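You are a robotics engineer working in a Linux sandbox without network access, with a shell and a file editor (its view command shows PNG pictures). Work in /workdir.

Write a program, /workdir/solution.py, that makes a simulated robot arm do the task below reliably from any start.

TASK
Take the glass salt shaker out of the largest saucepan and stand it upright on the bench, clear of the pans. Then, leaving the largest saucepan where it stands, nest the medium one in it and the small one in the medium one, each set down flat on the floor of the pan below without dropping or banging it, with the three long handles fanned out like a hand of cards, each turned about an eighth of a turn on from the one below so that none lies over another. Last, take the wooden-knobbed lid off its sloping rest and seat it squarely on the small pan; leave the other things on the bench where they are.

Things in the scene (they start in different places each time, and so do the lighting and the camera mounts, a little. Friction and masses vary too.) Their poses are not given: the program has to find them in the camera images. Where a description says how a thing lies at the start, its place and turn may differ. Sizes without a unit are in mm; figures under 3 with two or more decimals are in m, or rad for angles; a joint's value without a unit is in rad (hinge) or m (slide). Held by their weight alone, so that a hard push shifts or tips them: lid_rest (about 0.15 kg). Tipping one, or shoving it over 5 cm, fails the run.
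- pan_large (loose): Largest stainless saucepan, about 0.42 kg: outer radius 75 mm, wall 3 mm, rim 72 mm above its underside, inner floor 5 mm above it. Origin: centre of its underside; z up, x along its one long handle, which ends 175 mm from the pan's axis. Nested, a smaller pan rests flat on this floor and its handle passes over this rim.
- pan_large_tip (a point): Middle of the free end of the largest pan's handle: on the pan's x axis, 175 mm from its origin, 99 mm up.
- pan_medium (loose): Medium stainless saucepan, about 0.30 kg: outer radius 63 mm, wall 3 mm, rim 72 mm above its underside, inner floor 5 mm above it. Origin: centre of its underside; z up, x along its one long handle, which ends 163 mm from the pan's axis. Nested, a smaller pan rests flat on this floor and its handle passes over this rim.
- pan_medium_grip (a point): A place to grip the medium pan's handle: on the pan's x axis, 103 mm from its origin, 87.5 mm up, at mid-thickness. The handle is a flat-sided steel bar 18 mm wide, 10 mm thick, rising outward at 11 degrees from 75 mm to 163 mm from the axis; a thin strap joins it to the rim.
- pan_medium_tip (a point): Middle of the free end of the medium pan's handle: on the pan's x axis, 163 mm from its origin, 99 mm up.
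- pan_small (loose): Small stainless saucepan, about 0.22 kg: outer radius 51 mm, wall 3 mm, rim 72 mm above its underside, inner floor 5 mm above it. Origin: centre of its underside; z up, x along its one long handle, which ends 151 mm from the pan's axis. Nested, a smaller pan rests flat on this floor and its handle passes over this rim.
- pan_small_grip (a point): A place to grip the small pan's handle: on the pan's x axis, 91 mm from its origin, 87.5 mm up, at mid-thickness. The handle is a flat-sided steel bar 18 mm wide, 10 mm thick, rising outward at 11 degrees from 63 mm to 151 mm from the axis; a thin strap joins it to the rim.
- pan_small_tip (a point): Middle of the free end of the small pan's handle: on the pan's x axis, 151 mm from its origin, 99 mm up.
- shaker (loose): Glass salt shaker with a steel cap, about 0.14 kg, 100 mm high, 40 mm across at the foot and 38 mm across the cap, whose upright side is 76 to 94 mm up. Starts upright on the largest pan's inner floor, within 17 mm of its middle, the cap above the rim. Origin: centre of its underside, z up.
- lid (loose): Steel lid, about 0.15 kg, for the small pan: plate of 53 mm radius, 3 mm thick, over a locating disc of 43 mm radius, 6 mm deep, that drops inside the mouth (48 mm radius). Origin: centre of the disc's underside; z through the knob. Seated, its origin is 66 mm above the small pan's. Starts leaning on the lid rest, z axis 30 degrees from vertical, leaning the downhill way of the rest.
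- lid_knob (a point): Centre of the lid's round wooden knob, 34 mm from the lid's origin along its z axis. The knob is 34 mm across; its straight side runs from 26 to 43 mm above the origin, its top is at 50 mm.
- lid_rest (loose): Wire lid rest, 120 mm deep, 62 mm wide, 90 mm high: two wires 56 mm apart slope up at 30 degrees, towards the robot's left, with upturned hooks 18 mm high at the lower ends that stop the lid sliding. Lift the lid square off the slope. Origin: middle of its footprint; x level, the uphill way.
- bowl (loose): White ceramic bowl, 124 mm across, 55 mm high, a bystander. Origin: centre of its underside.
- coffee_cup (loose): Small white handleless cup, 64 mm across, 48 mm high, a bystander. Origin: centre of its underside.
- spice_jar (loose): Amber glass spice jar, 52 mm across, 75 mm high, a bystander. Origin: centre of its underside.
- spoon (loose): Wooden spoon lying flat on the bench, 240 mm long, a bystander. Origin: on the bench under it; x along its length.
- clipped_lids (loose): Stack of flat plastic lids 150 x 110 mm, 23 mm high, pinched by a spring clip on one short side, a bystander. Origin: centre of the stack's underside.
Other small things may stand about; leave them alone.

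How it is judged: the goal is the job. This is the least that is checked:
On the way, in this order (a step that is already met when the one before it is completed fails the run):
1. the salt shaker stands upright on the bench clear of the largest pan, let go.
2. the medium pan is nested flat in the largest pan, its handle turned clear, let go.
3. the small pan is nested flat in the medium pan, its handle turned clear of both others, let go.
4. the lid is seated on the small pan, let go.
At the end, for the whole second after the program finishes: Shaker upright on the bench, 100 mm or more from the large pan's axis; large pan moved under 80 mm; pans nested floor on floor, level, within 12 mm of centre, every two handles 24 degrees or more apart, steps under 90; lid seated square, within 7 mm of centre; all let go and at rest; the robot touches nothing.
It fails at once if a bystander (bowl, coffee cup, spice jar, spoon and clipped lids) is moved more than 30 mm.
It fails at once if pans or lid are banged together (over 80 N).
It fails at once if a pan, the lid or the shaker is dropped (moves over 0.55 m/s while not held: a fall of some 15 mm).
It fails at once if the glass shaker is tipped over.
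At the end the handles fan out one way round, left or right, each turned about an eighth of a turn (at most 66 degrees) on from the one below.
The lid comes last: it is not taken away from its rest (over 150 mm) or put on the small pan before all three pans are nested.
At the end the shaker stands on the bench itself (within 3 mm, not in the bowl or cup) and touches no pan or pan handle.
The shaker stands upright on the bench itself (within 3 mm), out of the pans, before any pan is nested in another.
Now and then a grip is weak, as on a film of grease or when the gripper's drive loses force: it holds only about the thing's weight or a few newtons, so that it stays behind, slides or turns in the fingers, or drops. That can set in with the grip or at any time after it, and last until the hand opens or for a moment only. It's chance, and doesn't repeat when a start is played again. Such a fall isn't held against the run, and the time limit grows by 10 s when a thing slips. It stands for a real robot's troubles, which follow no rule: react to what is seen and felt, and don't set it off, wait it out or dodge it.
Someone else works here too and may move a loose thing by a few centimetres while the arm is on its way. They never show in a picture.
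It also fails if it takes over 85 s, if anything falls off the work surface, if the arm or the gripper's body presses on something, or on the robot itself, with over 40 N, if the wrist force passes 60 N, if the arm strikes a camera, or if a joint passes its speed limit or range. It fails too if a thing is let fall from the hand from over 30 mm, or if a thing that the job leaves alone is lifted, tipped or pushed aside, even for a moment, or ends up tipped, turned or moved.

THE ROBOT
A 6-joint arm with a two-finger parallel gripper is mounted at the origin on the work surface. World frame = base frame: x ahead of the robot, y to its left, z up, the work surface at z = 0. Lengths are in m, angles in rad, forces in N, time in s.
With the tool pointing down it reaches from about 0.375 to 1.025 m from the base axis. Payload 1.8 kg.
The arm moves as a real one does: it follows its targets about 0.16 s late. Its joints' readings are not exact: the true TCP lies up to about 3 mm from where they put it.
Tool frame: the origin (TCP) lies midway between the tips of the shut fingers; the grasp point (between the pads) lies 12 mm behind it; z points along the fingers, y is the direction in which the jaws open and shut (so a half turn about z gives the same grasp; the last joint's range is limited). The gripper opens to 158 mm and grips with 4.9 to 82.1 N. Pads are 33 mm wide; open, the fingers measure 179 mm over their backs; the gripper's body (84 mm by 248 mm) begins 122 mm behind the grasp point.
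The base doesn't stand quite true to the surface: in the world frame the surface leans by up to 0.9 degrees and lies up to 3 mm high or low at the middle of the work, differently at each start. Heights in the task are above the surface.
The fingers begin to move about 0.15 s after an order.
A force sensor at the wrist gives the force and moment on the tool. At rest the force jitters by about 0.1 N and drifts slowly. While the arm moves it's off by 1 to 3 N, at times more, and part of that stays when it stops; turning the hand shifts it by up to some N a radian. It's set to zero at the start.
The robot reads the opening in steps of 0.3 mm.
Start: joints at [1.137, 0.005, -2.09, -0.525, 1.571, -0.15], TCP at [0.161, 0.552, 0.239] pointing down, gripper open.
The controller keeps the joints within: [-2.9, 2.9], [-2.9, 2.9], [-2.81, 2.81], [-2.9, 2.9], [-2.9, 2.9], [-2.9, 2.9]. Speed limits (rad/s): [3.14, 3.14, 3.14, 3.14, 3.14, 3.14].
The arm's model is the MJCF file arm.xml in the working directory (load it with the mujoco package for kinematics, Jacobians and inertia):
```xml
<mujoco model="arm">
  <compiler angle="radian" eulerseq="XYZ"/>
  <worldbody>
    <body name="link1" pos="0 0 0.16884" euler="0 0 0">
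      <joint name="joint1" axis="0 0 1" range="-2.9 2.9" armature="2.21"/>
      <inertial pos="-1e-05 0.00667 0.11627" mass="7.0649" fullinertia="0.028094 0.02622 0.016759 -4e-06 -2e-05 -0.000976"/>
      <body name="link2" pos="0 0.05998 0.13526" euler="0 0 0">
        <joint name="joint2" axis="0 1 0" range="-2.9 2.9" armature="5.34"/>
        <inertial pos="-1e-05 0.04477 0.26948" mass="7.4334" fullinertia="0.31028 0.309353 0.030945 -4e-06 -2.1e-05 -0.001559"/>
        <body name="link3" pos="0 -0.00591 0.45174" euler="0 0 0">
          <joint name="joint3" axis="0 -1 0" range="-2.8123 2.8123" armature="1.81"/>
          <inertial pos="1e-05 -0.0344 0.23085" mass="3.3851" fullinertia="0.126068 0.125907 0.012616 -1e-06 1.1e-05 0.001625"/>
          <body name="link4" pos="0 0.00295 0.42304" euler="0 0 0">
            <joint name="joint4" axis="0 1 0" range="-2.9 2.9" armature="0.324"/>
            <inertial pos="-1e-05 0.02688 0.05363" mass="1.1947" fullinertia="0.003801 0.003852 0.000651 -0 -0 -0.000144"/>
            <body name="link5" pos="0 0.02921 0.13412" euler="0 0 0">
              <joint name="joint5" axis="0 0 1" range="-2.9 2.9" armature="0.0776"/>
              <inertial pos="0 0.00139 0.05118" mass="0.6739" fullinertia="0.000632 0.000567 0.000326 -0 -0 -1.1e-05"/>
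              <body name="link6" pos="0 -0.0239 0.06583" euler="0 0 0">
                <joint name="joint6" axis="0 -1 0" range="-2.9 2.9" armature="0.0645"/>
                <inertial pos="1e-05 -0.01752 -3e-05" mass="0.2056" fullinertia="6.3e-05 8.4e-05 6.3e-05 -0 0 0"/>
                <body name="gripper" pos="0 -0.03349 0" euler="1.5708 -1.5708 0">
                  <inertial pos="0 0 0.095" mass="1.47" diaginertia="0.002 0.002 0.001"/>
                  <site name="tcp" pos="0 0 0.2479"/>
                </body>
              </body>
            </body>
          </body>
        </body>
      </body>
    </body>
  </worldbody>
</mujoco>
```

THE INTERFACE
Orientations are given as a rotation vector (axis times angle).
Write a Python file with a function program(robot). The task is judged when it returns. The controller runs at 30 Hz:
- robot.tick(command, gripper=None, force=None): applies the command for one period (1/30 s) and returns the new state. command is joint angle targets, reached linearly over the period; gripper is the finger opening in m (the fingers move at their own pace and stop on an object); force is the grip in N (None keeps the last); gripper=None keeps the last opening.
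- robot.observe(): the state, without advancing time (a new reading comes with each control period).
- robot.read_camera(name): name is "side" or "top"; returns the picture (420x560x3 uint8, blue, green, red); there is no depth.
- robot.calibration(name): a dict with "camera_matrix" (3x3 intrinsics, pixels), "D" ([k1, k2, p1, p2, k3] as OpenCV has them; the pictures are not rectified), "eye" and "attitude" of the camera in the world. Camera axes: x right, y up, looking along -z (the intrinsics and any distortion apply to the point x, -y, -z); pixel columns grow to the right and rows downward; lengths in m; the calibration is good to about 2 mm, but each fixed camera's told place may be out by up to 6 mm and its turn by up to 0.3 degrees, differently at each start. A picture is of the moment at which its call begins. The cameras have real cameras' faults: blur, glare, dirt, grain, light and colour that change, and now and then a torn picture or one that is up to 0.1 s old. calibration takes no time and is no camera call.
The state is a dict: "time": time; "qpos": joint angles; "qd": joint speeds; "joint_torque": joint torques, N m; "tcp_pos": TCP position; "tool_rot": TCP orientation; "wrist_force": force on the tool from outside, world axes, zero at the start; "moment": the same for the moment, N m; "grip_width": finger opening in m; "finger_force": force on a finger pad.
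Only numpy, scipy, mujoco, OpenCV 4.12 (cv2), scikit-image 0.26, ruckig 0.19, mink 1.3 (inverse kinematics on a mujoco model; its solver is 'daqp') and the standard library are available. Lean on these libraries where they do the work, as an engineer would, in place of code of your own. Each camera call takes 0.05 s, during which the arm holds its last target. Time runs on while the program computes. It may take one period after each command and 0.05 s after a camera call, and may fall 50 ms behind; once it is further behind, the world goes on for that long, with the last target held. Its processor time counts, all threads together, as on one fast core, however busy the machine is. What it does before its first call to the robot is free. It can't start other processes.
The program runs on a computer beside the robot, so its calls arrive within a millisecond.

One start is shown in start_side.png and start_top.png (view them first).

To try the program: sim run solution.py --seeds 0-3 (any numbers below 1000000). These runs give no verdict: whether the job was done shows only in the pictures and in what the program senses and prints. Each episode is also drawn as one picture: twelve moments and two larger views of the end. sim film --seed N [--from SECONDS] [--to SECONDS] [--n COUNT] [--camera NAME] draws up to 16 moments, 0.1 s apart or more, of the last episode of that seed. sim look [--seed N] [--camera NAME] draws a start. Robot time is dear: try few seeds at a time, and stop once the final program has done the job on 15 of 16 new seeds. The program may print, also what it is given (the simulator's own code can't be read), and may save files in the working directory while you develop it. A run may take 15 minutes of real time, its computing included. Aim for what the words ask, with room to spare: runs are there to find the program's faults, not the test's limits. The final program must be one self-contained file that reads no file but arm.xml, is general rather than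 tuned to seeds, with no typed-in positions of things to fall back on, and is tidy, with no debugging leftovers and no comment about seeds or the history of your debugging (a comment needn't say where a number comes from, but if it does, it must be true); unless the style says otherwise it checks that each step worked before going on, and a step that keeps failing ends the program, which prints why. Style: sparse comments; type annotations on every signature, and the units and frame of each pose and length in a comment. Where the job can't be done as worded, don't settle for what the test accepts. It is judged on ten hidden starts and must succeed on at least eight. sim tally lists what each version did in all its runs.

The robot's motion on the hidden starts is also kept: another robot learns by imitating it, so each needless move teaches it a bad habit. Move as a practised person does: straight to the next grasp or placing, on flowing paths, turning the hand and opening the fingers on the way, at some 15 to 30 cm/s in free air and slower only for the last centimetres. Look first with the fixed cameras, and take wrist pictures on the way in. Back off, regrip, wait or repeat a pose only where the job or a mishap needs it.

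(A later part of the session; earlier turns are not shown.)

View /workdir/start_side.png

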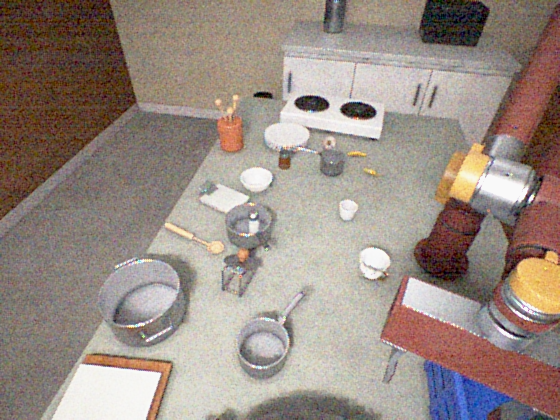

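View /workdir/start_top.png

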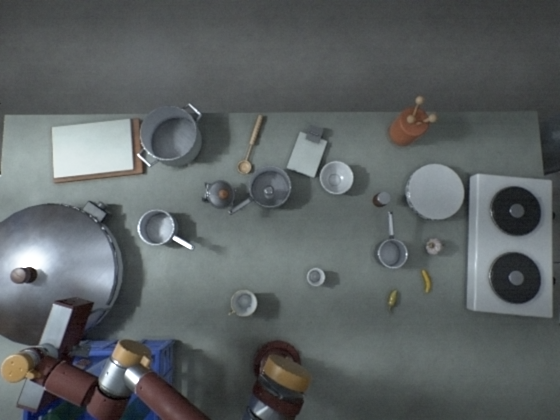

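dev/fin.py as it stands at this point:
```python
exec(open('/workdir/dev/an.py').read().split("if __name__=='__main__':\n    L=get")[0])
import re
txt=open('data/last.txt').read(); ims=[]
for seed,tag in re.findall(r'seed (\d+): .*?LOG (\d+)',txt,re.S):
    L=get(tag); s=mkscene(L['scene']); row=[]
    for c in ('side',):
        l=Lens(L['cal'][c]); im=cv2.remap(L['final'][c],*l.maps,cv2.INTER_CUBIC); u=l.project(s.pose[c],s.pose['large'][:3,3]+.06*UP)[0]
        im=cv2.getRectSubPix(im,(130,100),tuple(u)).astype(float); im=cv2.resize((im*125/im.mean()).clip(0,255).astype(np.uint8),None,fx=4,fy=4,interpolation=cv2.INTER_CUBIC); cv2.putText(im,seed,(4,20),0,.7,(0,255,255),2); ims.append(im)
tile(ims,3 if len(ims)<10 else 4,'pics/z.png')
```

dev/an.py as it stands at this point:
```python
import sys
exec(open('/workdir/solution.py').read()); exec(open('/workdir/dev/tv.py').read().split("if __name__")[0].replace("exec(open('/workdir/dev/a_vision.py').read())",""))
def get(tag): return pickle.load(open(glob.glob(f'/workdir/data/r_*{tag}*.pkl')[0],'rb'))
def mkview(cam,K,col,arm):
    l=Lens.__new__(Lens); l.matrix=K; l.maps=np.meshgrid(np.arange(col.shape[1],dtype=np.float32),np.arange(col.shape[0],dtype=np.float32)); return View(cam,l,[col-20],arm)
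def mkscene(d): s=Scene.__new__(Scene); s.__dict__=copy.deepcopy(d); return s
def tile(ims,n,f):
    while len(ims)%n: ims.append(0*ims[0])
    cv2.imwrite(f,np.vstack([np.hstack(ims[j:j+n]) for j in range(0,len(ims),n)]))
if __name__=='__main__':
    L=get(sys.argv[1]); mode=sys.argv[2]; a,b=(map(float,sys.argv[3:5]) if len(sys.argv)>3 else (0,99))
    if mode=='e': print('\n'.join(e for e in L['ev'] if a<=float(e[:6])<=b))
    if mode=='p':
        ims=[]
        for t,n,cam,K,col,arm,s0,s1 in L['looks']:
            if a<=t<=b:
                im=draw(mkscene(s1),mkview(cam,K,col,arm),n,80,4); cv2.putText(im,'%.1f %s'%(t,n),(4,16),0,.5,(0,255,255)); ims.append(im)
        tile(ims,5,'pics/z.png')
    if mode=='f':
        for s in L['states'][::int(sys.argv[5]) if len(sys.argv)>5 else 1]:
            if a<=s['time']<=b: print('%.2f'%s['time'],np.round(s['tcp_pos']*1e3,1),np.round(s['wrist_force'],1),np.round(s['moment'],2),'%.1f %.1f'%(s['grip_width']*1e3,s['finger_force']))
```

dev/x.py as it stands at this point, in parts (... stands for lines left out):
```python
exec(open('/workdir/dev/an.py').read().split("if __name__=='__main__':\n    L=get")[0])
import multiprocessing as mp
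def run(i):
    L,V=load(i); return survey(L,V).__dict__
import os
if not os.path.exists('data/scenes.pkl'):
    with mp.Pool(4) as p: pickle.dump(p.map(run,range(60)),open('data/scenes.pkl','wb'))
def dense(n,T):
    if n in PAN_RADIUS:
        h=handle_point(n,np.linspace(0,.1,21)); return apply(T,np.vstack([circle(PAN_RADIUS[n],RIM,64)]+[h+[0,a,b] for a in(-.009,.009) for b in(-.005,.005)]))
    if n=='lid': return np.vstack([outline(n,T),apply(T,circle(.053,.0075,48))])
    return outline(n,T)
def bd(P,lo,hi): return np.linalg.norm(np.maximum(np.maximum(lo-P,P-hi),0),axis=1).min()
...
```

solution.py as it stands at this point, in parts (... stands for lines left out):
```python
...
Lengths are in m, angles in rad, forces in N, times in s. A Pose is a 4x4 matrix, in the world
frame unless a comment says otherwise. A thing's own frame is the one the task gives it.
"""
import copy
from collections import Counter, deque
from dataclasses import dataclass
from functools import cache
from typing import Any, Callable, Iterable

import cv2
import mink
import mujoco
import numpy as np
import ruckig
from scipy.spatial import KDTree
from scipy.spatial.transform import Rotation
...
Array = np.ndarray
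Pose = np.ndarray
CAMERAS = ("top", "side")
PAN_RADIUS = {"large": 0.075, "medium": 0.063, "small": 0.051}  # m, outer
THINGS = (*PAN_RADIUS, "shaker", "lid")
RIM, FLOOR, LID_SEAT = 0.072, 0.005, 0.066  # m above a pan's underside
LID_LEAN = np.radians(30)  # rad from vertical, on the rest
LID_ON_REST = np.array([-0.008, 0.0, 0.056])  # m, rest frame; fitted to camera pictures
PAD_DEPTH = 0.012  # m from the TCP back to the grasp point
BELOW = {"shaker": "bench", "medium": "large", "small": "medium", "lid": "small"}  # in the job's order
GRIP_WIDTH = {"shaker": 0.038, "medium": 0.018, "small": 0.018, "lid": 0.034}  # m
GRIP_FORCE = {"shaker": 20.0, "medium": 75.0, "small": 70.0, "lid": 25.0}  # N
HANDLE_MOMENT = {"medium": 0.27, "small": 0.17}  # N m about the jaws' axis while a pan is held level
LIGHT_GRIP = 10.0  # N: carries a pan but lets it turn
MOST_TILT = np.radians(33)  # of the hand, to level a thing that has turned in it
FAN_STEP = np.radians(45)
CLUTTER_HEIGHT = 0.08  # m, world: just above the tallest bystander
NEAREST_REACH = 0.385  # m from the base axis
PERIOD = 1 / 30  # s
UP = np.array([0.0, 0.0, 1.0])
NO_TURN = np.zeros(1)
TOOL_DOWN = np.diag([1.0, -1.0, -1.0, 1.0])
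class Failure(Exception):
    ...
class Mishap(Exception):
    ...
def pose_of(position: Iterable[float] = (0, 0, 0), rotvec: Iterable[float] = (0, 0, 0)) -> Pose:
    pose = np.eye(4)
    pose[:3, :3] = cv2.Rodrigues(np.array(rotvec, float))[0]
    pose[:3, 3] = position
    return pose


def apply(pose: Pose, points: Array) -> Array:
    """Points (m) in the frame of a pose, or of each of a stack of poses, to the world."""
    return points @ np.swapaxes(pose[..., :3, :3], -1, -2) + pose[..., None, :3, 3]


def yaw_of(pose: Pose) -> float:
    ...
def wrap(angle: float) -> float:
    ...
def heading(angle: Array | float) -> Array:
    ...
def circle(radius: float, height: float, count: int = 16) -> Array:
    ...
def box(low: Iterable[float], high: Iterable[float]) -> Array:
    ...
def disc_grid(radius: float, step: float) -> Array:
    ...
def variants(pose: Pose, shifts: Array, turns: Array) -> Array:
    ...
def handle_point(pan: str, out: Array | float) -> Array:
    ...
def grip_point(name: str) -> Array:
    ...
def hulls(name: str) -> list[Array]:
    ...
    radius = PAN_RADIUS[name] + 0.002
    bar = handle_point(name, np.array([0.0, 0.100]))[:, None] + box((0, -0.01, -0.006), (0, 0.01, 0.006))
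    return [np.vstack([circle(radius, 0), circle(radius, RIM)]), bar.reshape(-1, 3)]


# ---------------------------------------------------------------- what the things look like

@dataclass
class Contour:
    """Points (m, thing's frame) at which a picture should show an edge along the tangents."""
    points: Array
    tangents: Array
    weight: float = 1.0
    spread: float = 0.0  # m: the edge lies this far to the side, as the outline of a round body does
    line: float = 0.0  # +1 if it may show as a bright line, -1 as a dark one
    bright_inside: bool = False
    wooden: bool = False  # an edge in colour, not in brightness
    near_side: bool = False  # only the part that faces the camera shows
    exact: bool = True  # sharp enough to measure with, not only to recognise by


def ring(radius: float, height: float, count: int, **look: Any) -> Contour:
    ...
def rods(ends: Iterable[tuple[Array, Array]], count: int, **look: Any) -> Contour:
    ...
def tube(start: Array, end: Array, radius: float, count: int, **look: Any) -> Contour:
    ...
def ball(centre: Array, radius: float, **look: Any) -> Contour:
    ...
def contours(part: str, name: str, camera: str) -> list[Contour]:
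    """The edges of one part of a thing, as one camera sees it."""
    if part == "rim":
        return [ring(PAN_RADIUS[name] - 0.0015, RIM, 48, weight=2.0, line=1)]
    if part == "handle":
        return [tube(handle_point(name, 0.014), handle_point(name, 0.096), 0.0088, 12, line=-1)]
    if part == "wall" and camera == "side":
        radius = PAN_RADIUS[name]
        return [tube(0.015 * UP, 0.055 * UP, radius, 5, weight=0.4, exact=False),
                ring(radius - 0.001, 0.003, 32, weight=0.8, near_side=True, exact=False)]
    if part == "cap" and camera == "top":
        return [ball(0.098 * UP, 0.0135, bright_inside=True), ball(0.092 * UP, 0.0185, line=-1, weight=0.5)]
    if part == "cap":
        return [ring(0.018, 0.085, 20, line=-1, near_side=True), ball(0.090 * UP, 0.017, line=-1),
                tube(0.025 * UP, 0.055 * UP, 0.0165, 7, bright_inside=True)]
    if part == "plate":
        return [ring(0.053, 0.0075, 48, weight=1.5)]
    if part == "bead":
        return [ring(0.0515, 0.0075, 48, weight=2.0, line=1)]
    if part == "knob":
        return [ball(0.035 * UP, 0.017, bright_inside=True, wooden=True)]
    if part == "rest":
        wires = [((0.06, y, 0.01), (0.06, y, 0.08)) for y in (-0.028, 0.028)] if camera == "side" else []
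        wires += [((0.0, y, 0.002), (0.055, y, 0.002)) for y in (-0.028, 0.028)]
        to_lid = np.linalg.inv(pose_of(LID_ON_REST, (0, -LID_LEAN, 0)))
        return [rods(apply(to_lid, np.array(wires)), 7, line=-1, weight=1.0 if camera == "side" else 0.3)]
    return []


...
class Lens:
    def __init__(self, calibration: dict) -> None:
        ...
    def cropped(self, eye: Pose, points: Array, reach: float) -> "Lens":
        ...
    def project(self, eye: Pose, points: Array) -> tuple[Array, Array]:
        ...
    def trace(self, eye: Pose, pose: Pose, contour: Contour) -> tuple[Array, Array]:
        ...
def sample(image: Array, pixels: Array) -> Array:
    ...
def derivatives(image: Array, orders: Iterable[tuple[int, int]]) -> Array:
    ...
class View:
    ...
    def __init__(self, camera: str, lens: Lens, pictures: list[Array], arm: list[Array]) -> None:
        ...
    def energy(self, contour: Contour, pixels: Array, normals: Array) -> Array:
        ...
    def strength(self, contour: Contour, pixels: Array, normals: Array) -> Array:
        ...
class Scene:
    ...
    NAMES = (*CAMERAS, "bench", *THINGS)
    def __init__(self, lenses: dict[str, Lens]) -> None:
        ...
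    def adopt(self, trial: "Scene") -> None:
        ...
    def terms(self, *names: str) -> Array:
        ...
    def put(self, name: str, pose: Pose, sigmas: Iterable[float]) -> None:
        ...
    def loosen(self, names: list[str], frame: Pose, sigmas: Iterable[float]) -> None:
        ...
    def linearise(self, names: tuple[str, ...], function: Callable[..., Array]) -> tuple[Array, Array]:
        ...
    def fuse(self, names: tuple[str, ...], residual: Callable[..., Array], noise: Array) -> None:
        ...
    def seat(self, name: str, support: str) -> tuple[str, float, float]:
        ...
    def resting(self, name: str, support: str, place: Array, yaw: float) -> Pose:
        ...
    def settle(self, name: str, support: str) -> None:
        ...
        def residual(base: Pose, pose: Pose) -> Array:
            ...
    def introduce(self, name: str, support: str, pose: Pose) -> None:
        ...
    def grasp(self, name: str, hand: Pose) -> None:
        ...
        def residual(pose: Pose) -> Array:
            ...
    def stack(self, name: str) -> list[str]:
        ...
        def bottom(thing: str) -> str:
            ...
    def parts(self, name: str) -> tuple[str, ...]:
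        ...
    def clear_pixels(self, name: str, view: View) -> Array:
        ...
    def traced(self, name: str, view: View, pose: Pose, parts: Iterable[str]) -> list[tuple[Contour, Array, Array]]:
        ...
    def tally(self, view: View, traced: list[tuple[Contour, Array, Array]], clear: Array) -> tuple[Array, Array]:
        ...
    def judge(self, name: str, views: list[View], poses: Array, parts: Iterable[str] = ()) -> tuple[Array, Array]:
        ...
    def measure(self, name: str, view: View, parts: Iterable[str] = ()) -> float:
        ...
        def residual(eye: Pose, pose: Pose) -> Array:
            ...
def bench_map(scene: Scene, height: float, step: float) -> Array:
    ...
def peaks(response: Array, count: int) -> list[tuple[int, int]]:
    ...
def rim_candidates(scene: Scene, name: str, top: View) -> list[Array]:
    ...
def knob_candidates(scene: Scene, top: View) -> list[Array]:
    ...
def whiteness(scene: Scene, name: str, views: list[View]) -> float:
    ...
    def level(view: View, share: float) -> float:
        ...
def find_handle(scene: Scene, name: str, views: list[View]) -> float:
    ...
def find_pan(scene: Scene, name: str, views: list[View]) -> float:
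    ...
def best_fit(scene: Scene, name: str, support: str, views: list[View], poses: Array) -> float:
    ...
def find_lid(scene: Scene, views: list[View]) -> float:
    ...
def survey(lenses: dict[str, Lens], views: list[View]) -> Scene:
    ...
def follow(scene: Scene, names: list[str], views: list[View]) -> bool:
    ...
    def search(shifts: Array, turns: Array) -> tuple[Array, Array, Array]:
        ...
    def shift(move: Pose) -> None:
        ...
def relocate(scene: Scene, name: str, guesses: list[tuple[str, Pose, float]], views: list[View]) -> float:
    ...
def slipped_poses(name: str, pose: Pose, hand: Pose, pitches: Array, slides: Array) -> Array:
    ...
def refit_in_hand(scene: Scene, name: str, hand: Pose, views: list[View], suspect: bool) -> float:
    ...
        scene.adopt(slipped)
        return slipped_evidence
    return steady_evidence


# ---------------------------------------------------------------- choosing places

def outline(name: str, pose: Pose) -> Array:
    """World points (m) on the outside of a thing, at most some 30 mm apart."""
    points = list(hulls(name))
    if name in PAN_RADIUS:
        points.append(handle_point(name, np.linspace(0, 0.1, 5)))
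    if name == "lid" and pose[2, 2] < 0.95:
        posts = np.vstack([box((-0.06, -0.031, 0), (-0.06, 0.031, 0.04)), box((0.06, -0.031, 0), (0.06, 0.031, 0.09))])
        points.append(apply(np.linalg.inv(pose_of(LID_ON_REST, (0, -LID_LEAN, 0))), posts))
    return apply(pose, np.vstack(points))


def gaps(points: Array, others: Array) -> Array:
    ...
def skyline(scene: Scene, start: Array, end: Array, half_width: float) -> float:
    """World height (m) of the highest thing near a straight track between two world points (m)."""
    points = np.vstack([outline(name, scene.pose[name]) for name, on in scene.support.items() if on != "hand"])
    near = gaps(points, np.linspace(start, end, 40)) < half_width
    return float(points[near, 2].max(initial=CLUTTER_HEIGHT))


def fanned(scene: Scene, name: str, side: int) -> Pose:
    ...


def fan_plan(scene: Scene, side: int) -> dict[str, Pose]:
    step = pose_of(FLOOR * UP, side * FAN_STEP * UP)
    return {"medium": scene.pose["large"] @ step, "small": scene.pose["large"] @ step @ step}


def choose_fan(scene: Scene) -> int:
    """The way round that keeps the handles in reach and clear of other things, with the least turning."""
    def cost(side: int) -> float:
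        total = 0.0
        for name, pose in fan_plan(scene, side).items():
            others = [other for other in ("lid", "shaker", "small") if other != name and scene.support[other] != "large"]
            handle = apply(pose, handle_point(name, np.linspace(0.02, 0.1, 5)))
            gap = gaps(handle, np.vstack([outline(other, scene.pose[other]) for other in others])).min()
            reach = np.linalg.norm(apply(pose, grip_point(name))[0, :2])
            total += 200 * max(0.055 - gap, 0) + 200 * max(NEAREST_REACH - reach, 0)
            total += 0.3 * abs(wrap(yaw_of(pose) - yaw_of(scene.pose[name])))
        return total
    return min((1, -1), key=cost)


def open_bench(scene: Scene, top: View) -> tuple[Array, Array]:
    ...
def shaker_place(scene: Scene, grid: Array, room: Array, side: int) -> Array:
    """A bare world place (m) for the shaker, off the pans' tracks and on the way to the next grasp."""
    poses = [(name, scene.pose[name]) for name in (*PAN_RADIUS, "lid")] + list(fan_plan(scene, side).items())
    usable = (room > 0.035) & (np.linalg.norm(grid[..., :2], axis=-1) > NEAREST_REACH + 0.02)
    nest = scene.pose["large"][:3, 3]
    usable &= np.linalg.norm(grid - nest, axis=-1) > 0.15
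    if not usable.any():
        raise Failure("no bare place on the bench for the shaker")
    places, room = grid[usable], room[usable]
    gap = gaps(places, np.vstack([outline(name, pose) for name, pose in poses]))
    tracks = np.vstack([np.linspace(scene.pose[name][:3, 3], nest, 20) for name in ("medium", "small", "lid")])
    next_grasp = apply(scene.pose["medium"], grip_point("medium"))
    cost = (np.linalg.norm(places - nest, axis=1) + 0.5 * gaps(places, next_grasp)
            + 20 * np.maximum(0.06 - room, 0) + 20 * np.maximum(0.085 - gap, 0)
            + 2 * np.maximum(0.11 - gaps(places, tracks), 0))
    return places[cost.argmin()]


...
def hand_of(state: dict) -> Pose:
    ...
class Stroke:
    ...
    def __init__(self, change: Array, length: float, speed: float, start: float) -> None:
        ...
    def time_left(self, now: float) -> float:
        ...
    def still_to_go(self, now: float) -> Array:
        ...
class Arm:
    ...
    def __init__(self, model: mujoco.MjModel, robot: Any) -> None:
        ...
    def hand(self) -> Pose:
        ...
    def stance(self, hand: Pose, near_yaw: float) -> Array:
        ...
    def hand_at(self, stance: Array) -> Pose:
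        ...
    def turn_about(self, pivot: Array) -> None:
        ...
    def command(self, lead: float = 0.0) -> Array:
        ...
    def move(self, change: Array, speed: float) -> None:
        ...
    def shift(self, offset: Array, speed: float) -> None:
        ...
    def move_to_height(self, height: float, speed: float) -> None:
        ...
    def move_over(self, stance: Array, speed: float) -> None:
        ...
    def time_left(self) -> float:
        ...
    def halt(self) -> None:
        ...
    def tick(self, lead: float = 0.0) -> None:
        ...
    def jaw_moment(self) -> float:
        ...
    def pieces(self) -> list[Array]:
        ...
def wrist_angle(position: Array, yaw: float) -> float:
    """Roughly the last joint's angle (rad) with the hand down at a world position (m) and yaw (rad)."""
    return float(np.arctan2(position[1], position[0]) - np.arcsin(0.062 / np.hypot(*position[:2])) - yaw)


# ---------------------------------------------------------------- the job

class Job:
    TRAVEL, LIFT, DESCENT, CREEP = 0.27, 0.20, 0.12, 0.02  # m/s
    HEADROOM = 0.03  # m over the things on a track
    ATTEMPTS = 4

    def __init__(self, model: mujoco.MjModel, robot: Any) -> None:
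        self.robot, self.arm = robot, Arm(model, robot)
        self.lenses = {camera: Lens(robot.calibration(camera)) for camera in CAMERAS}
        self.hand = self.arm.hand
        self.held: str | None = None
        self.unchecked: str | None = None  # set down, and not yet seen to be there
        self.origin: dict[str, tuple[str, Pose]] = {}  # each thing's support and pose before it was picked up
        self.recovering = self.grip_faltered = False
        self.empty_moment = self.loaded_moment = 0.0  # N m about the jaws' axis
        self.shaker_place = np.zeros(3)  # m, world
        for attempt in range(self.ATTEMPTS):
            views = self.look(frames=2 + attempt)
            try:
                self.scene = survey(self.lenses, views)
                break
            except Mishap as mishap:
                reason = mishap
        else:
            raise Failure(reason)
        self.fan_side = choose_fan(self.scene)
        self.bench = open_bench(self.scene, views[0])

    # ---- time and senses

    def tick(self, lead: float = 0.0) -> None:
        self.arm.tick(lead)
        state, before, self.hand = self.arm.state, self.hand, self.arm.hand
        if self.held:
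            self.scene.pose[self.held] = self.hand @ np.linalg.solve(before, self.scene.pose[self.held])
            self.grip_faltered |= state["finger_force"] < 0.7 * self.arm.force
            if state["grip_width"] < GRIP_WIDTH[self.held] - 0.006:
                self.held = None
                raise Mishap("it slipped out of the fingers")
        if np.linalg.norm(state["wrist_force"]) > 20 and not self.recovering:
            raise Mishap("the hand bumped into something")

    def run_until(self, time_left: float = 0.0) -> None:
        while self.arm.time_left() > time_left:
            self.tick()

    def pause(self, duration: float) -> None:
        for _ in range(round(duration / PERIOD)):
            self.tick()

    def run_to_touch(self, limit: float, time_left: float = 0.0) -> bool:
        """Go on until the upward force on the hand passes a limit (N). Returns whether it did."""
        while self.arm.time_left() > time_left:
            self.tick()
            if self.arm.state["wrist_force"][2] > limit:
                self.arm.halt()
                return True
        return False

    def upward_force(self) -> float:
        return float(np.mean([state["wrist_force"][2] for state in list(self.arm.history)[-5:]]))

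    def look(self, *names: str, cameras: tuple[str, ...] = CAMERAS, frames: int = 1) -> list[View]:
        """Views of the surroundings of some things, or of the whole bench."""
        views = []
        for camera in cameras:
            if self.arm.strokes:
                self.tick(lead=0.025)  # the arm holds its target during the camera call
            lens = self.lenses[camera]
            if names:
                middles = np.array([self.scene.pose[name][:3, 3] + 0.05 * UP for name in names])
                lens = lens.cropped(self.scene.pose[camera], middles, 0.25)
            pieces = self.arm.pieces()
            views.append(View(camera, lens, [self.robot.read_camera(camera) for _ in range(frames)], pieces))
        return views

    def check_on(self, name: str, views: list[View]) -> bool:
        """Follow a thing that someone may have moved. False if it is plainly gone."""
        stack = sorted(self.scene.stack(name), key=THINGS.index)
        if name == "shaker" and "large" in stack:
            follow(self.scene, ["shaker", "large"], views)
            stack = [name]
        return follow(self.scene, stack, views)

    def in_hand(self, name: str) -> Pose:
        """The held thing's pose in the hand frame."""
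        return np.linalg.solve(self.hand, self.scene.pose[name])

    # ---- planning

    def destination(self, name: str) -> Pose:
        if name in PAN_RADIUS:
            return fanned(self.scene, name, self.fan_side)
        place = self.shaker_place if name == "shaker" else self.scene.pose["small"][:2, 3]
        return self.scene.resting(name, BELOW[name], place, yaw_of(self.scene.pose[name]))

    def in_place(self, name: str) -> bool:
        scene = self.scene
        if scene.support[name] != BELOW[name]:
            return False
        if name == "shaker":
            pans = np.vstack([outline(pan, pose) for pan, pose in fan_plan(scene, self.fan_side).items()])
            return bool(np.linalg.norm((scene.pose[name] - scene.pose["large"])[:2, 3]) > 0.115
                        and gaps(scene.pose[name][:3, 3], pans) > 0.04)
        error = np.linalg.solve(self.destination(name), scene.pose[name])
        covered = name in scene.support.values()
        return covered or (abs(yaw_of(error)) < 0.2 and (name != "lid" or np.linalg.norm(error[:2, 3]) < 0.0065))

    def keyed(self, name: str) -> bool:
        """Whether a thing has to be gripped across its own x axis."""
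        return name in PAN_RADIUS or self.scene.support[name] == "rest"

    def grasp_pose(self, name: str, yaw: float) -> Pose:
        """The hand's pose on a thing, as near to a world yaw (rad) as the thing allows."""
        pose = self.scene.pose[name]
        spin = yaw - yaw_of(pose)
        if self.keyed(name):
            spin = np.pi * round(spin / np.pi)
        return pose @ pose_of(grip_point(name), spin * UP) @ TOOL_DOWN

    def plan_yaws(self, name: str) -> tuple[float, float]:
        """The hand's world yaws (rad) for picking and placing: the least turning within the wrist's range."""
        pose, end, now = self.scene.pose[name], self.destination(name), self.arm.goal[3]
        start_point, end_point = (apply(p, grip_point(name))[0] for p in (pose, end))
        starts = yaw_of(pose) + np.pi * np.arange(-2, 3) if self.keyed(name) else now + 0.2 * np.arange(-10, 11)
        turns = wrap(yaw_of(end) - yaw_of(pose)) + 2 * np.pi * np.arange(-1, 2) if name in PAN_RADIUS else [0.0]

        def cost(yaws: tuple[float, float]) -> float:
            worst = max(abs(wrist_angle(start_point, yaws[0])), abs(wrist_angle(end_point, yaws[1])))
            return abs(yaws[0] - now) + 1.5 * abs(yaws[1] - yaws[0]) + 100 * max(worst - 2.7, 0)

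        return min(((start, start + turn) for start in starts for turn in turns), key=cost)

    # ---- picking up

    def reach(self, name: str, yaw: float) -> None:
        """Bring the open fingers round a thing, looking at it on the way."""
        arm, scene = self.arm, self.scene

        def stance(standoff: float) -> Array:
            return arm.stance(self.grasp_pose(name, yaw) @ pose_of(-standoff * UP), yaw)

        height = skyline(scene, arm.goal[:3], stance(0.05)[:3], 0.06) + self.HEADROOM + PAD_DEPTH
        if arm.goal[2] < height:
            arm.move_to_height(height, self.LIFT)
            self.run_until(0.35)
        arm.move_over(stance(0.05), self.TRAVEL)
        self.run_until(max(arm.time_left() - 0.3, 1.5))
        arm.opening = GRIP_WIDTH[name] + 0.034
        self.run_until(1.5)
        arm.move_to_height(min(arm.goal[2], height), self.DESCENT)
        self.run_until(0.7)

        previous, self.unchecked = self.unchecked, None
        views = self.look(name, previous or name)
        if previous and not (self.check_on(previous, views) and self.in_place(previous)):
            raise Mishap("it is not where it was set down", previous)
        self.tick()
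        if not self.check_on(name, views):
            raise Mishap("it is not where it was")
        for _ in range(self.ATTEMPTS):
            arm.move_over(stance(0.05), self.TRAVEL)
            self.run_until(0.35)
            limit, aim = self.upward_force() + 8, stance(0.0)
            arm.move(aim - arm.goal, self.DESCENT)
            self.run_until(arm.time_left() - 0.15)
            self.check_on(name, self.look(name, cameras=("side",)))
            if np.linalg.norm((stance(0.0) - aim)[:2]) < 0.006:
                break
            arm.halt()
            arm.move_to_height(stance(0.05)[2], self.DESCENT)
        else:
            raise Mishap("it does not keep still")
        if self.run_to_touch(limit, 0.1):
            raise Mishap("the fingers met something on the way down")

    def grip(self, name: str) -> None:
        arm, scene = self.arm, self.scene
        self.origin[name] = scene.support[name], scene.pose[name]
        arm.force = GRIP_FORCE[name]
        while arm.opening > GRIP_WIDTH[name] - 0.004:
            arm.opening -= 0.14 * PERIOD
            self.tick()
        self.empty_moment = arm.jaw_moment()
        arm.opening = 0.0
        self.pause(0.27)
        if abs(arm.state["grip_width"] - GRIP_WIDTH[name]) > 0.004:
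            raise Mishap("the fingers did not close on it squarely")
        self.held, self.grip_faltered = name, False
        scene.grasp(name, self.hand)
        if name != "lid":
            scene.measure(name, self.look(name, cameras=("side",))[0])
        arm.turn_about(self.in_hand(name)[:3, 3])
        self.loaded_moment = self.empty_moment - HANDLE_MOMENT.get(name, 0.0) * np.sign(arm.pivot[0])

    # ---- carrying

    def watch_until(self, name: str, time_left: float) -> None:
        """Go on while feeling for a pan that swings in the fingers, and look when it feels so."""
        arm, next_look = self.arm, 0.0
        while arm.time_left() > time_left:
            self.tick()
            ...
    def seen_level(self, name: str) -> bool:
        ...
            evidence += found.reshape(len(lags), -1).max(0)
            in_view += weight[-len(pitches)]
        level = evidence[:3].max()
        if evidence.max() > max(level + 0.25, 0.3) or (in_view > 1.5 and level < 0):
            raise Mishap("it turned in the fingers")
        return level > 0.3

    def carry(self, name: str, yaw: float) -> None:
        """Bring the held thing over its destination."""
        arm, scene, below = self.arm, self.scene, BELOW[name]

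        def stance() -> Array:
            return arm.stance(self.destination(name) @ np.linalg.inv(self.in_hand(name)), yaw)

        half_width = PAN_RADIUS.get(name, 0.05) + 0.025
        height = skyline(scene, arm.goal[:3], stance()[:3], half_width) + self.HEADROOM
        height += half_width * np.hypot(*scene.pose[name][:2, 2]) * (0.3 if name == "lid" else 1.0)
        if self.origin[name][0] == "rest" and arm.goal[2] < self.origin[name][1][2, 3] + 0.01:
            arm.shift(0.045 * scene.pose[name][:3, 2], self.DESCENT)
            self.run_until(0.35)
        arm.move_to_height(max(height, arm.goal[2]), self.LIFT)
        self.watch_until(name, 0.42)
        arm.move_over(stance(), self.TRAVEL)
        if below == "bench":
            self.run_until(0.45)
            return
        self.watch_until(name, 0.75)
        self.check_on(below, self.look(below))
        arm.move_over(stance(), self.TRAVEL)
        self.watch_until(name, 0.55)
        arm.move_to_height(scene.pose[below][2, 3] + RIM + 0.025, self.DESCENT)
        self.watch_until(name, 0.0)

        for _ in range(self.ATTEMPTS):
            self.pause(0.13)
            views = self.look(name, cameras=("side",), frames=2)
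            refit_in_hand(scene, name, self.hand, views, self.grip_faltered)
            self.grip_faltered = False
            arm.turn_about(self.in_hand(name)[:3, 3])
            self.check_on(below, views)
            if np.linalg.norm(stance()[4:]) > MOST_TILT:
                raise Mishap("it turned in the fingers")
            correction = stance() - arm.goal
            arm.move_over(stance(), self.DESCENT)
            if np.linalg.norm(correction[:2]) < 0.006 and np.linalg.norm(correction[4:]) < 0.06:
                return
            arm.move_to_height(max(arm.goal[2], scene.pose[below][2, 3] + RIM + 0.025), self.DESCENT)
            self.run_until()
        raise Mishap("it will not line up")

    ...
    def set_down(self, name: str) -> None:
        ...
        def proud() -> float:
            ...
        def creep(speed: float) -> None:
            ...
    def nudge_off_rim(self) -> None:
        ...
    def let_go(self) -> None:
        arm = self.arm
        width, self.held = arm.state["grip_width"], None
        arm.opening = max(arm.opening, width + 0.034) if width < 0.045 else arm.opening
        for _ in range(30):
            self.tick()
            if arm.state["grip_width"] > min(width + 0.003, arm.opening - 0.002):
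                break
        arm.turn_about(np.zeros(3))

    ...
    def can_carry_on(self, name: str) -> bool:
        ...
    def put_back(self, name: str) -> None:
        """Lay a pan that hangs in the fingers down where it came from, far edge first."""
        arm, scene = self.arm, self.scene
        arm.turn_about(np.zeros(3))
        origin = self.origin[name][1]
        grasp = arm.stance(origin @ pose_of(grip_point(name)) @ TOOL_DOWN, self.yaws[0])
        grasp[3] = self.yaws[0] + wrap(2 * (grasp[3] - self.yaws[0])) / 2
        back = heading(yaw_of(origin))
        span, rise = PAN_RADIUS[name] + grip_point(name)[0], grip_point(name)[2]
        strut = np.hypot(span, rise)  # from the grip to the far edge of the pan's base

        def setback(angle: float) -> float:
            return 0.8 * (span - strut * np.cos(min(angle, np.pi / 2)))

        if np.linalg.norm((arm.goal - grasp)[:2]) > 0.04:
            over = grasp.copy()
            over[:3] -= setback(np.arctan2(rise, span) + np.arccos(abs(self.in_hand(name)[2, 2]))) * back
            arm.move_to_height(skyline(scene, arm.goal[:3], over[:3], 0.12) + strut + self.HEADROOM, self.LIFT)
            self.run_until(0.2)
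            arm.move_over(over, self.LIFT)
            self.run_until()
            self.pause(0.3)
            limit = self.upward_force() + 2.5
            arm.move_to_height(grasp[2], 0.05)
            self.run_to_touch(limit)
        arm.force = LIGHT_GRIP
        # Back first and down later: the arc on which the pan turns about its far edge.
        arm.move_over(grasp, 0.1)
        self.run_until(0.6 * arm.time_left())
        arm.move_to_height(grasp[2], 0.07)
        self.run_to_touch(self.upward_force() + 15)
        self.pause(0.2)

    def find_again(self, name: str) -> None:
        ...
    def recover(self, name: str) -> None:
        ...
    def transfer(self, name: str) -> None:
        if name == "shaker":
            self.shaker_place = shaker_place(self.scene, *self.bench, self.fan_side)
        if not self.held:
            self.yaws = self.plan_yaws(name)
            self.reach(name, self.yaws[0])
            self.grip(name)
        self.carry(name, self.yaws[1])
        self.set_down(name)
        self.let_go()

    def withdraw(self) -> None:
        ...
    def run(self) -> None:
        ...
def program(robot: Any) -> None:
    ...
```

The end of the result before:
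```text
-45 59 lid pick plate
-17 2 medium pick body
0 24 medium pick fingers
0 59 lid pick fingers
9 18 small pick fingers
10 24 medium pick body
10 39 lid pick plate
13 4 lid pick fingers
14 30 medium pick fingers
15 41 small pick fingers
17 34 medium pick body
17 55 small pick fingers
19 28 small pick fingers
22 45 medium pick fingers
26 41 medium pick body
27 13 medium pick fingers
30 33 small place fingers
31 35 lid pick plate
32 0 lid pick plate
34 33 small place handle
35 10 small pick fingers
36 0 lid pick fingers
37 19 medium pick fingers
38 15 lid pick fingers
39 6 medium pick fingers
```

```bash
cd /workdir; cat > dev/x2.py <<'E'
exec(open('/workdir/dev/an.py').read().split("if __name__=='__main__':\n    L=get")[0])
S=pickle.load(open('data/scenes.pkl','rb')); ims=[]
for i,a,b in((59,'lid','large'),(2,'medium','large'),(24,'medium','large'),(18,'small','lid'),(39,'lid','large'),(4,'lid','large')):
    L,V=load(i); s=mkscene(S[i])
    for v in V:
        u=v.lens.project(s.pose[v.camera],(s.pose[a]+s.pose[b])[:3,3]/2+.05*UP)[0]; im=cv2.getRectSubPix(v.colour-20,(110,90),tuple(u)); im=cv2.resize((im*125/im.mean()).clip(0,255).astype(np.uint8),None,fx=4,fy=4,interpolation=cv2.INTER_CUBIC)
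        for n in(a,b):
            if n!='lid':
                q=(v.lens.project(s.pose[v.camera],apply(s.pose[n],handle_point(n,.1)))[0][0]-u+(55,45))*4; cv2.circle(im,tuple(map(int,q)),3,(0,255,0))
        cv2.putText(im,str(i),(2,14),0,.5,(0,255,255)); ims.append(im)
tile(ims,4,'pics/z.png')
E
python dev/x2.py
```

View /workdir/pics/z.png

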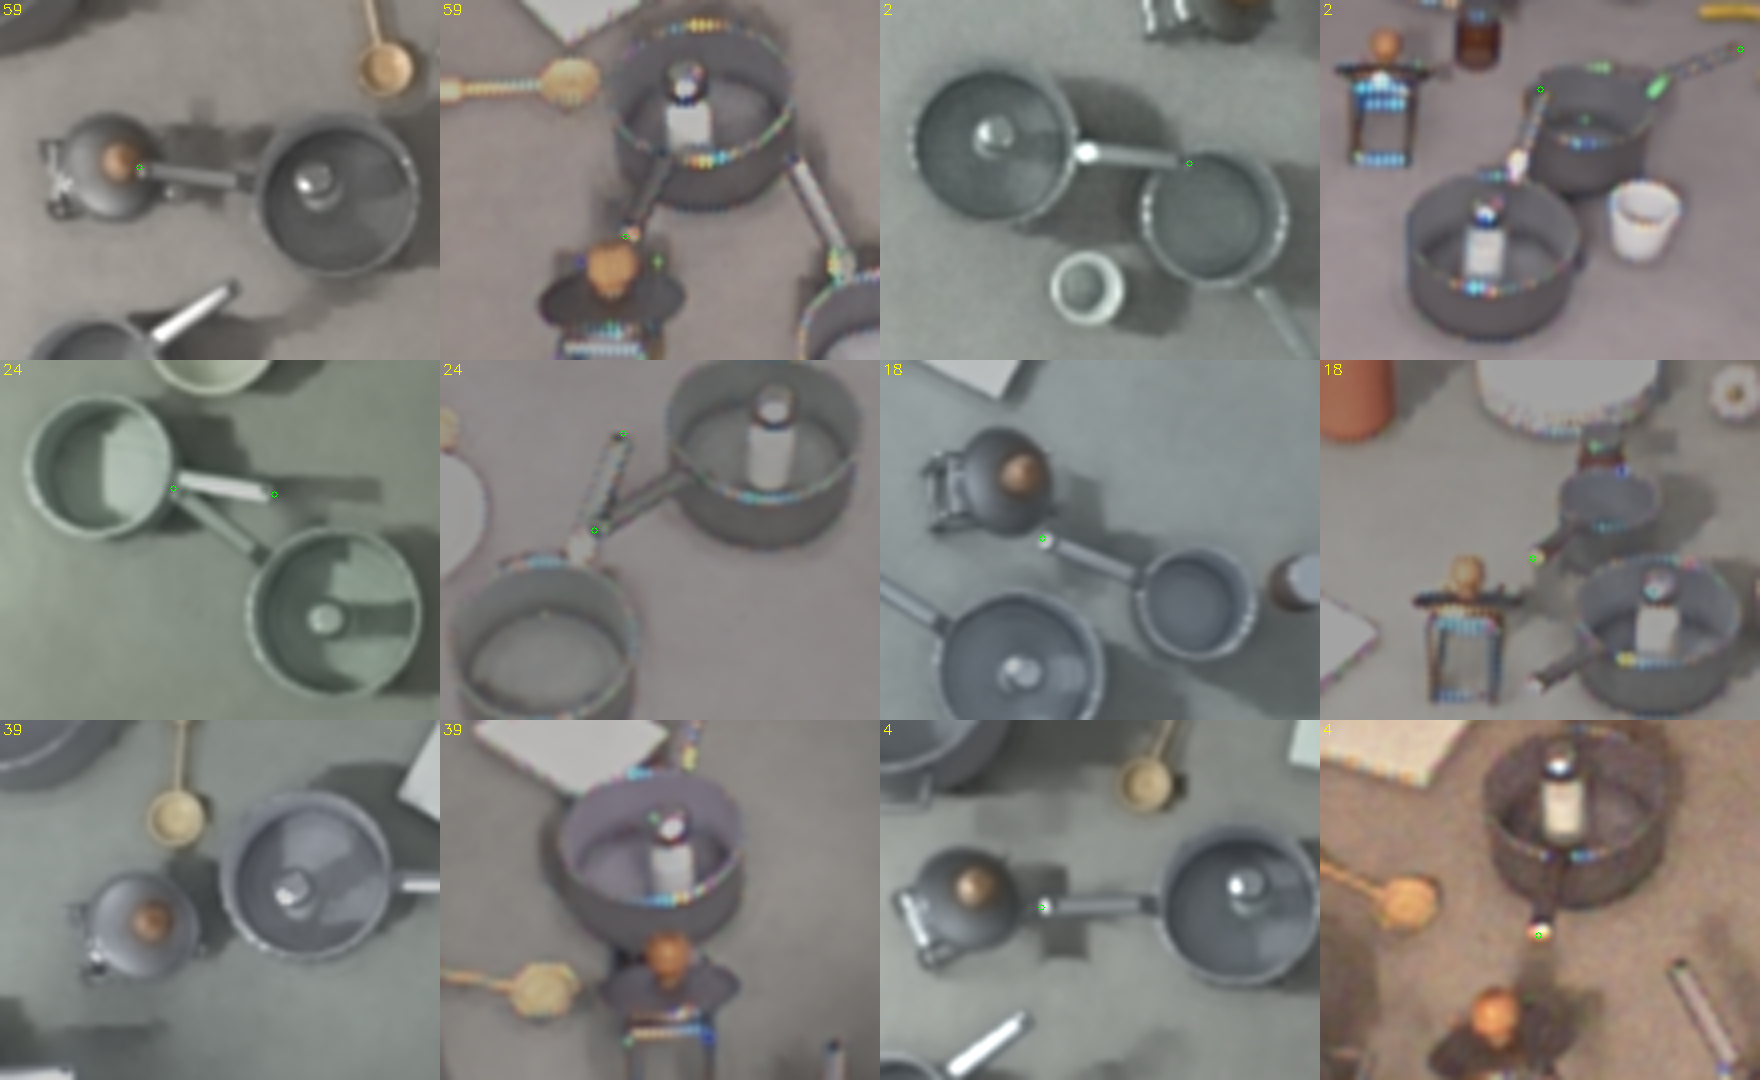

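```bash
cd /workdir; python - <<'E'
def rep(a,b):
    global s
    assert s.count(a)==1,a
    s=s.replace(a,b)
s=open('dev/a_vision.py').read()
a=s.index("def outline"); b=s.index("def gaps")
s=s[:a]+'''@cache
def surface(name: str) -> Array:
    """Closely spaced points (m, thing's frame) on the parts of a thing that can be knocked."""
    if name == "shaker":
        return np.vstack([circle(0.02, z, 12) for z in (0.0, 0.07, 0.085, 0.1)])
    if name == "lid":
        face = np.c_[disc_grid(0.048, 0.008), np.full(len(disc_grid(0.048, 0.008)), 0.010)]
        return np.vstack([face, circle(0.053, 0.008, 40), circle(0.017, 0.035, 12), circle(0.013, 0.048, 12)])
    if name == "rest":
        wires = [((-0.06, y, 0.04), (-0.05, y, 0.025)) for y in (-0.03, 0.03)]
        wires += [((0.02, y, 0.067), (0.06, y, 0.09)) for y in (-0.03, 0.03)] + [((0.06, -0.03, 0.09), (0.06, 0.03, 0.09))]
        return apply(REST_IN_LID, rods(wires, 8).points)
    bar = handle_point(name, np.linspace(0.005, 0.1, 16))[:, None] + box((0, -0.009, -0.005), (0, 0.009, 0.005))[::1]
    return np.vstack([circle(PAN_RADIUS[name], RIM, 56), np.unique(bar.reshape(-1, 3), axis=0)])


def outline(scene: Scene, names: Iterable[str]) -> Array:
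    """World points (m) on some things, the lid's rest included while the lid is on it."""
    points = []
    for name in names:
        parts = (name, "rest") if scene.support[name] == "rest" else (name,)
        points += [apply(scene.pose[name], surface(part)) for part in parts]
    return np.vstack(points)


'''.replace("[::1]","")+s[b:]
rep('''        to_lid = np.linalg.inv(pose_of(LID_ON_REST, (0, -LID_LEAN, 0)))
        return [rods(apply(to_lid, np.array(wires))''','''        return [rods(apply(REST_IN_LID, np.array(wires))''')
rep('''def apply(pose''','''REST_IN_LID = np.linalg.inv(pose_of(LID_ON_REST, (0, -LID_LEAN, 0)))  # the rest's pose in the lid's frame


def apply(pose''')
rep('''np.vstack([outline(name, scene.pose[name]) for name, on in scene.support.items() if on != "hand"])''','''outline(scene, (name for name in THINGS if scene.support[name] != "hand"))''')
rep('''gaps(handle, np.vstack([outline(other, scene.pose[other]) for other in others]))''','''gaps(handle, outline(scene, others))''')
rep('''def choose_fan(''','''def fan_outline(scene: Scene, side: int) -> Array:
    """World points (m) on the finished nest."""
    poses = {"large": scene.pose["large"], **fan_plan(scene, side)}
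    return np.vstack([apply(pose, surface(name)) for name, pose in poses.items()])


def choose_fan(''')
rep('''    poses = [(name, scene.pose[name]) for name in (*PAN_RADIUS, "lid")] + list(fan_plan(scene, side).items())
''','')
rep('''np.vstack([outline(name, pose) for name, pose in poses]))''','''np.vstack([outline(scene, ("medium", "small", "lid")), fan_outline(scene, side)]))''')
rep('''    usable = (room > 0.035) & (np.linalg.norm(grid[..., :2], axis=-1) > NEAREST_REACH + 0.02)
''','''    reach = np.linalg.norm(grid[..., :2], axis=-1)
    usable = (room > 0.035) & (reach > NEAREST_REACH + 0.02) & (reach < 0.75)
''')
s+='''

def crowding(obstacles: KDTree, points: Array) -> float:
    """How far (m) a stack of world point sets (m), summed over the stack, comes within 9 mm of the obstacles."""
    distances = obstacles.query(points, distance_upper_bound=0.009)[0].min(-1)
    return float(np.maximum(0.009 - distances, 0).sum())


def obstacles_to(scene: Scene, name: str) -> KDTree:
    return KDTree(outline(scene, (other for other in THINGS if other != name)))


def finger_points(name: str, play: float) -> Array:
    """Points (m, hand frame) that the fingertips sweep as they close on a thing by `play` m."""
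    half = GRIP_WIDTH[name] / 2
    sideways = np.linspace(half, half + play / 2 + 0.011, 4)
    return np.stack(np.meshgrid(np.linspace(-0.0165, 0.0165, 5), np.r_[-sideways, sideways],
                                np.linspace(-0.036, PAD_DEPTH, 7)), -1).reshape(-1, 3)


def way_out(scene: Scene, name: str, clutter: Array) -> list[Array]:
    """World offsets (m) that free a gripped thing from its rest and from under any handle, before it rises."""
    pose, obstacles = scene.pose[name], obstacles_to(scene, name)
    body, leaning = apply(pose, surface(name)), pose[2, 2] < 0.95
    lift = (0.028 if leaning else 0.010) * pose[:3, 2]
    radius = PAN_RADIUS.get(name, 0.053)
    clutter = clutter[gaps(clutter, pose[None, :3, 3]) > radius + 0.015]

    def cost(aside: Array) -> float:
        track = np.vstack([np.linspace(lift, lift + aside, 5), lift + aside + np.outer(np.arange(0, 0.1, 0.006), UP)])
        swept = np.sum(gaps(clutter, pose[None, :3, 3] + aside) < radius + 0.012)
        return 100 * crowding(obstacles, body + track[:, None]) + 10 * np.linalg.norm(aside) + 0.005 * swept

    if name != "shaker" and cost(np.zeros(3)) > 0.15:
        asides = np.vstack([np.zeros(3), *(circle(reach, 0, 12) for reach in (0.015, 0.03, 0.05))]) @ pose[:3, :3].T
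        aside = min(asides, key=cost)
        if aside.any():
            return [lift, aside]
    return [lift] if leaning else []
'''
open('dev/a_vision.py','w').write(s)

s=open('dev/c_job.py').read()
rep('''class Job:''','''@dataclass
class Plan:
    hold: Pose  # the hand in the thing's frame
    opening: float  # m
    pick_yaw: float  # rad, world, unwrapped
    place_yaw: float  # rad, world, unwrapped


class Job:''')
a=s.index("    def keyed"); b=s.index("    # ---- picking up")
s=s[:a]+'''    def plan_grasp(self, name: str) -> Plan:
        """The grasp with room for the fingers and the least turning within the wrist's range."""
        pose, end, now = self.scene.pose[name], self.destination(name), self.arm.goal[3]
        points, spins, turns = [grip_point(name)], [0.0], [0.0]
        if name in PAN_RADIUS:
            points = handle_point(name, np.array([0.040, 0.034, 0.050, 0.060, 0.070]))
            turns = wrap(yaw_of(end) - yaw_of(pose)) + 2 * np.pi * np.arange(-1, 2)
        elif self.scene.support[name] == "rest":
            spins = 0.3 * np.arange(-2, 3)
        else:
            spins = now - yaw_of(pose) + 0.4 * np.arange(-3, 5)
        obstacles, options = obstacles_to(self.scene, name), []
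        for point, spin, play in product(points, spins, (0.034, 0.024, 0.016)):
            fingers = apply(pose @ pose_of(point, spin * UP) @ TOOL_DOWN, finger_points(name, play))
            awkward = 1500 * crowding(obstacles, fingers) + 40 * np.linalg.norm(point - grip_point(name)) - 80 * play
            awkward += 3 * abs(spin) * (self.scene.support[name] == "rest")
            start_point, end_point = (apply(p, point)[0] for p in (pose, end))
            for flip, turn in product(np.pi * np.arange(-2, 3), turns):
                yaw = yaw_of(pose) + spin + flip
                wrist = max(abs(wrist_angle(start_point, yaw)), abs(wrist_angle(end_point, yaw + turn)))
                cost = awkward + abs(yaw - now) + 1.5 * abs(turn) + 200 * max(wrist - 2.7, 0)
                options.append((cost, point, spin + flip, play, yaw, turn))
        _, point, spin, play, yaw, turn = min(options, key=lambda option: option[0])
        return Plan(pose_of(point, spin * UP) @ TOOL_DOWN, GRIP_WIDTH[name] + play, yaw, yaw + turn)

'''+s[b:]
rep("def reach(self, name: str, yaw: float)","def reach(self, name: str)")
rep("arm.stance(self.grasp_pose(name, yaw) @ pose_of(-standoff * UP), yaw)","arm.stance(scene.pose[name] @ self.plan.hold @ pose_of(-standoff * UP), self.plan.pick_yaw)")
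rep('''        height = skyline(scene, arm.goal[:3], stance(0.05)''','''        def follow_and_replan(views: list[View]) -> bool:
            before = scene.pose[name]
            if not self.check_on(name, views):
                raise Mishap("it is not where it was")
            moved = np.linalg.norm((scene.pose[name] - before)[:2, 3]) > 0.006
            if moved:
                self.plan = self.plan_grasp(name)
                arm.opening = self.plan.opening
            return moved

        self.plan = self.plan_grasp(name)
        height = skyline(scene, arm.goal[:3], stance(0.05)''')
rep("arm.opening = GRIP_WIDTH[name] + 0.034","arm.opening = self.plan.opening")
rep('''        if not self.check_on(name, views):
            raise Mishap("it is not where it was")
        for _ in''','''        follow_and_replan(views)
        for _ in''')
rep('''            limit, aim = self.upward_force() + 8, stance(0.0)
            arm.move(aim - arm.goal, self.DESCENT)''','''            limit = self.upward_force() + 8
            arm.move(stance(0.0) - arm.goal, self.DESCENT)''')
rep('''            self.check_on(name, self.look(name, cameras=("side",)))
            if np.linalg.norm((stance(0.0) - aim)[:2]) < 0.006:
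''','''            if not follow_and_replan(self.look(name, cameras=("side",))):
''')
rep("def carry(self, name: str, yaw: float)","def carry(self, name: str)")
rep("self.in_hand(name)), yaw)","self.in_hand(name)), self.plan.place_yaw)")
rep('''        if self.origin[name][0] == "rest" and arm.goal[2] < self.origin[name][1][2, 3] + 0.01:
            arm.shift(0.045 * scene.pose[name][:3, 2], self.DESCENT)
            self.run_until(0.35)
''','')
rep('''    # ---- carrying
''','''    def free(self, name: str) -> None:
        grid, room = self.bench
        for offset in way_out(self.scene, name, grid[room == 0]):
            self.arm.shift(offset, self.DESCENT)
            self.run_until(0.3)

    # ---- carrying
''')
rep('''            self.yaws = self.plan_yaws(name)
            self.reach(name, self.yaws[0])
            self.grip(name)
        self.carry(name, self.yaws[1])''','''            self.reach(name)
            self.grip(name)
            self.free(name)
        self.carry(name)''')
rep('''        grasp = arm.stance(origin @ pose_of(grip_point(name)) @ TOOL_DOWN, self.yaws[0])
        grasp[3] = self.yaws[0] + wrap(2 * (grasp[3] - self.yaws[0])) / 2
''','''        grasp = arm.stance(origin @ self.plan.hold, self.plan.pick_yaw)
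''')
rep("span, rise = PAN_RADIUS[name] + grip_point(name)[0], grip_point(name)[2]","span, rise = PAN_RADIUS[name] + self.plan.hold[0, 3], self.plan.hold[2, 3]")
rep('''            pans = np.vstack([outline(pan, pose) for pan, pose in fan_plan(scene, self.fan_side).items()])
''','')
rep("gaps(scene.pose[name][:3, 3], pans) > 0.04","gaps(scene.pose[name][:3, 3], fan_outline(scene, self.fan_side)) > 0.035")
rep("        self.shaker_place = np.zeros(3)  # m, world\n","        self.shaker_place = np.zeros(3)  # m, world\n        self.plan = Plan(TOOL_DOWN, 0.0, 0.0, 0.0)\n")
rep("arm.opening = max(arm.opening, width + 0.034) if width < 0.045 else arm.opening","arm.opening = max(arm.opening, self.plan.opening)")
open('dev/c_job.py','w').write(s)
s=open('dev/a_vision.py').read()
rep("from typing","from itertools import product\nfrom typing")
open('dev/a_vision.py','w').write(s)
E
cat dev/a_vision.py dev/b_motion.py dev/c_job.py > solution.py
cat > dev/x.py <<'E'
exec(open('/workdir/dev/an.py').read().split("if __name__=='__main__':\n    L=get")[0])
import types
for i,d in enumerate(pickle.load(open('data/scenes.pkl','rb'))):
    s=mkscene(d); J=Job.__new__(Job); J.scene=s; J.fan_side=choose_fan(s); L,V=load(i); J.bench=open_bench(s,V[0]); J.shaker_place=shaker_place(s,*J.bench,J.fan_side); J.arm=types.SimpleNamespace(goal=np.r_[0,0,0,1.287,0,0])
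    g=gaps(s.pose['large'][:3,3],outline(s,['small','lid']))
    if g<.1: print(i,'overhang',g)
    for n in BELOW:
        t=time.process_time(); p=J.plan_grasp(n); t1=time.process_time(); w=way_out(s,n,J.bench[0][J.bench[1]==0]); t2=time.process_time()
        cr=crowding(obstacles_to(s,n),apply(s.pose[n]@p.hold,finger_points(n,p.opening-GRIP_WIDTH[n])))
        if len(w)>1 or cr or p.opening-GRIP_WIDTH[n]<.033 or np.linalg.norm(p.hold[:3,3]-grip_point(n))>1e-3 or abs(p.place_yaw-p.pick_yaw)>3.2 or (n=='lid' and abs(p.hold[0,1])>.1) or i==0:
            print(i,n,p.hold[:3,3]-grip_point(n),'spin %.1f open %.3f yaws %.1f %.1f crowd %.4f'%(yaw_of(p.hold),p.opening,p.pick_yaw,p.place_yaw,cr),w,'%.0f %.0f ms'%(1e3*(t1-t),1e3*(t2-t1)))
        s.pose[n]=J.destination(n); s.support[n]=BELOW[n]; J.arm.goal[3]=p.place_yaw; assert J.in_place(n)
E
OPENBLAS_NUM_THREADS=1 python dev/x.py
```

```text
0 shaker [0. 0. 0.] spin 0.9 open 0.072 yaws 0.9 0.9 crowd 0.0000 [] 29 9 ms
0 medium [0. 0. 0.] spin 0.0 open 0.052 yaws -0.6 -1.7 crowd 0.0000 [] 20 17 ms
0 small [0. 0. 0.] spin 0.0 open 0.052 yaws -0.8 -2.5 crowd 0.0000 [] 18 17 ms
0 lid [0. 0. 0.] spin -3.1 open 0.068 yaws -1.6 -1.6 crowd 0.0000 [array([ 0.   , -0.014,  0.024])] 13 18 ms
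2 medium [0. 0. 0.] spin 3.1 open 0.052 yaws 0.5 0.7 crowd 0.0000 [array([-0.  , -0.  ,  0.01]), array([-0.026, -0.015, -0.   ])] 16 347 ms
15 shaker [0. 0. 0.] spin 1.3 open 0.072 yaws 1.3 1.3 crowd 0.0003 [] 22 5 ms
17 overhang 0.08483984067747291
24 medium [0.03  0.    0.006] spin 0.0 open 0.052 yaws -1.7 0.1 crowd 0.0061 [array([-0.  , -0.  ,  0.01]), array([ 0.03 , -0.005,  0.   ])] 15 297 ms
27 medium [-0.006  0.    -0.001] spin -3.1 open 0.052 yaws -0.9 -3.1 crowd 0.0000 [] 19 15 ms
31 medium [0. 0. 0.] spin 0.0 open 0.052 yaws 1.1 -2.3 crowd 0.0000 [] 25 19 ms
37 medium [0.01  0.    0.002] spin 0.0 open 0.052 yaws 2.1 0.1 crowd 0.0000 [] 22 16 ms
50 medium [0. 0. 0.] spin 0.0 open 0.052 yaws 1.6 -1.9 crowd 0.0000 [] 18 18 ms
55 medium [-0.006  0.    -0.001] spin 3.1 open 0.052 yaws 0.9 2.6 crowd 0.0000 [] 21 20 ms
56 medium [0. 0. 0.] spin 3.1 open 0.052 yaws 2.2 -1.1 crowd 0.0000 [] 17 16 ms
58 shaker [0. 0. 0.] spin 1.3 open 0.072 yaws 1.3 1.3 crowd 0.0000 [] 22 9 ms
59 lid [0. 0. 0.] spin -0.6 open 0.068 yaws 1.2 1.2 crowd 0.0030 [array([ 0.003, -0.014,  0.024]), array([0.038, 0.03 , 0.012])] 14 341 ms
```

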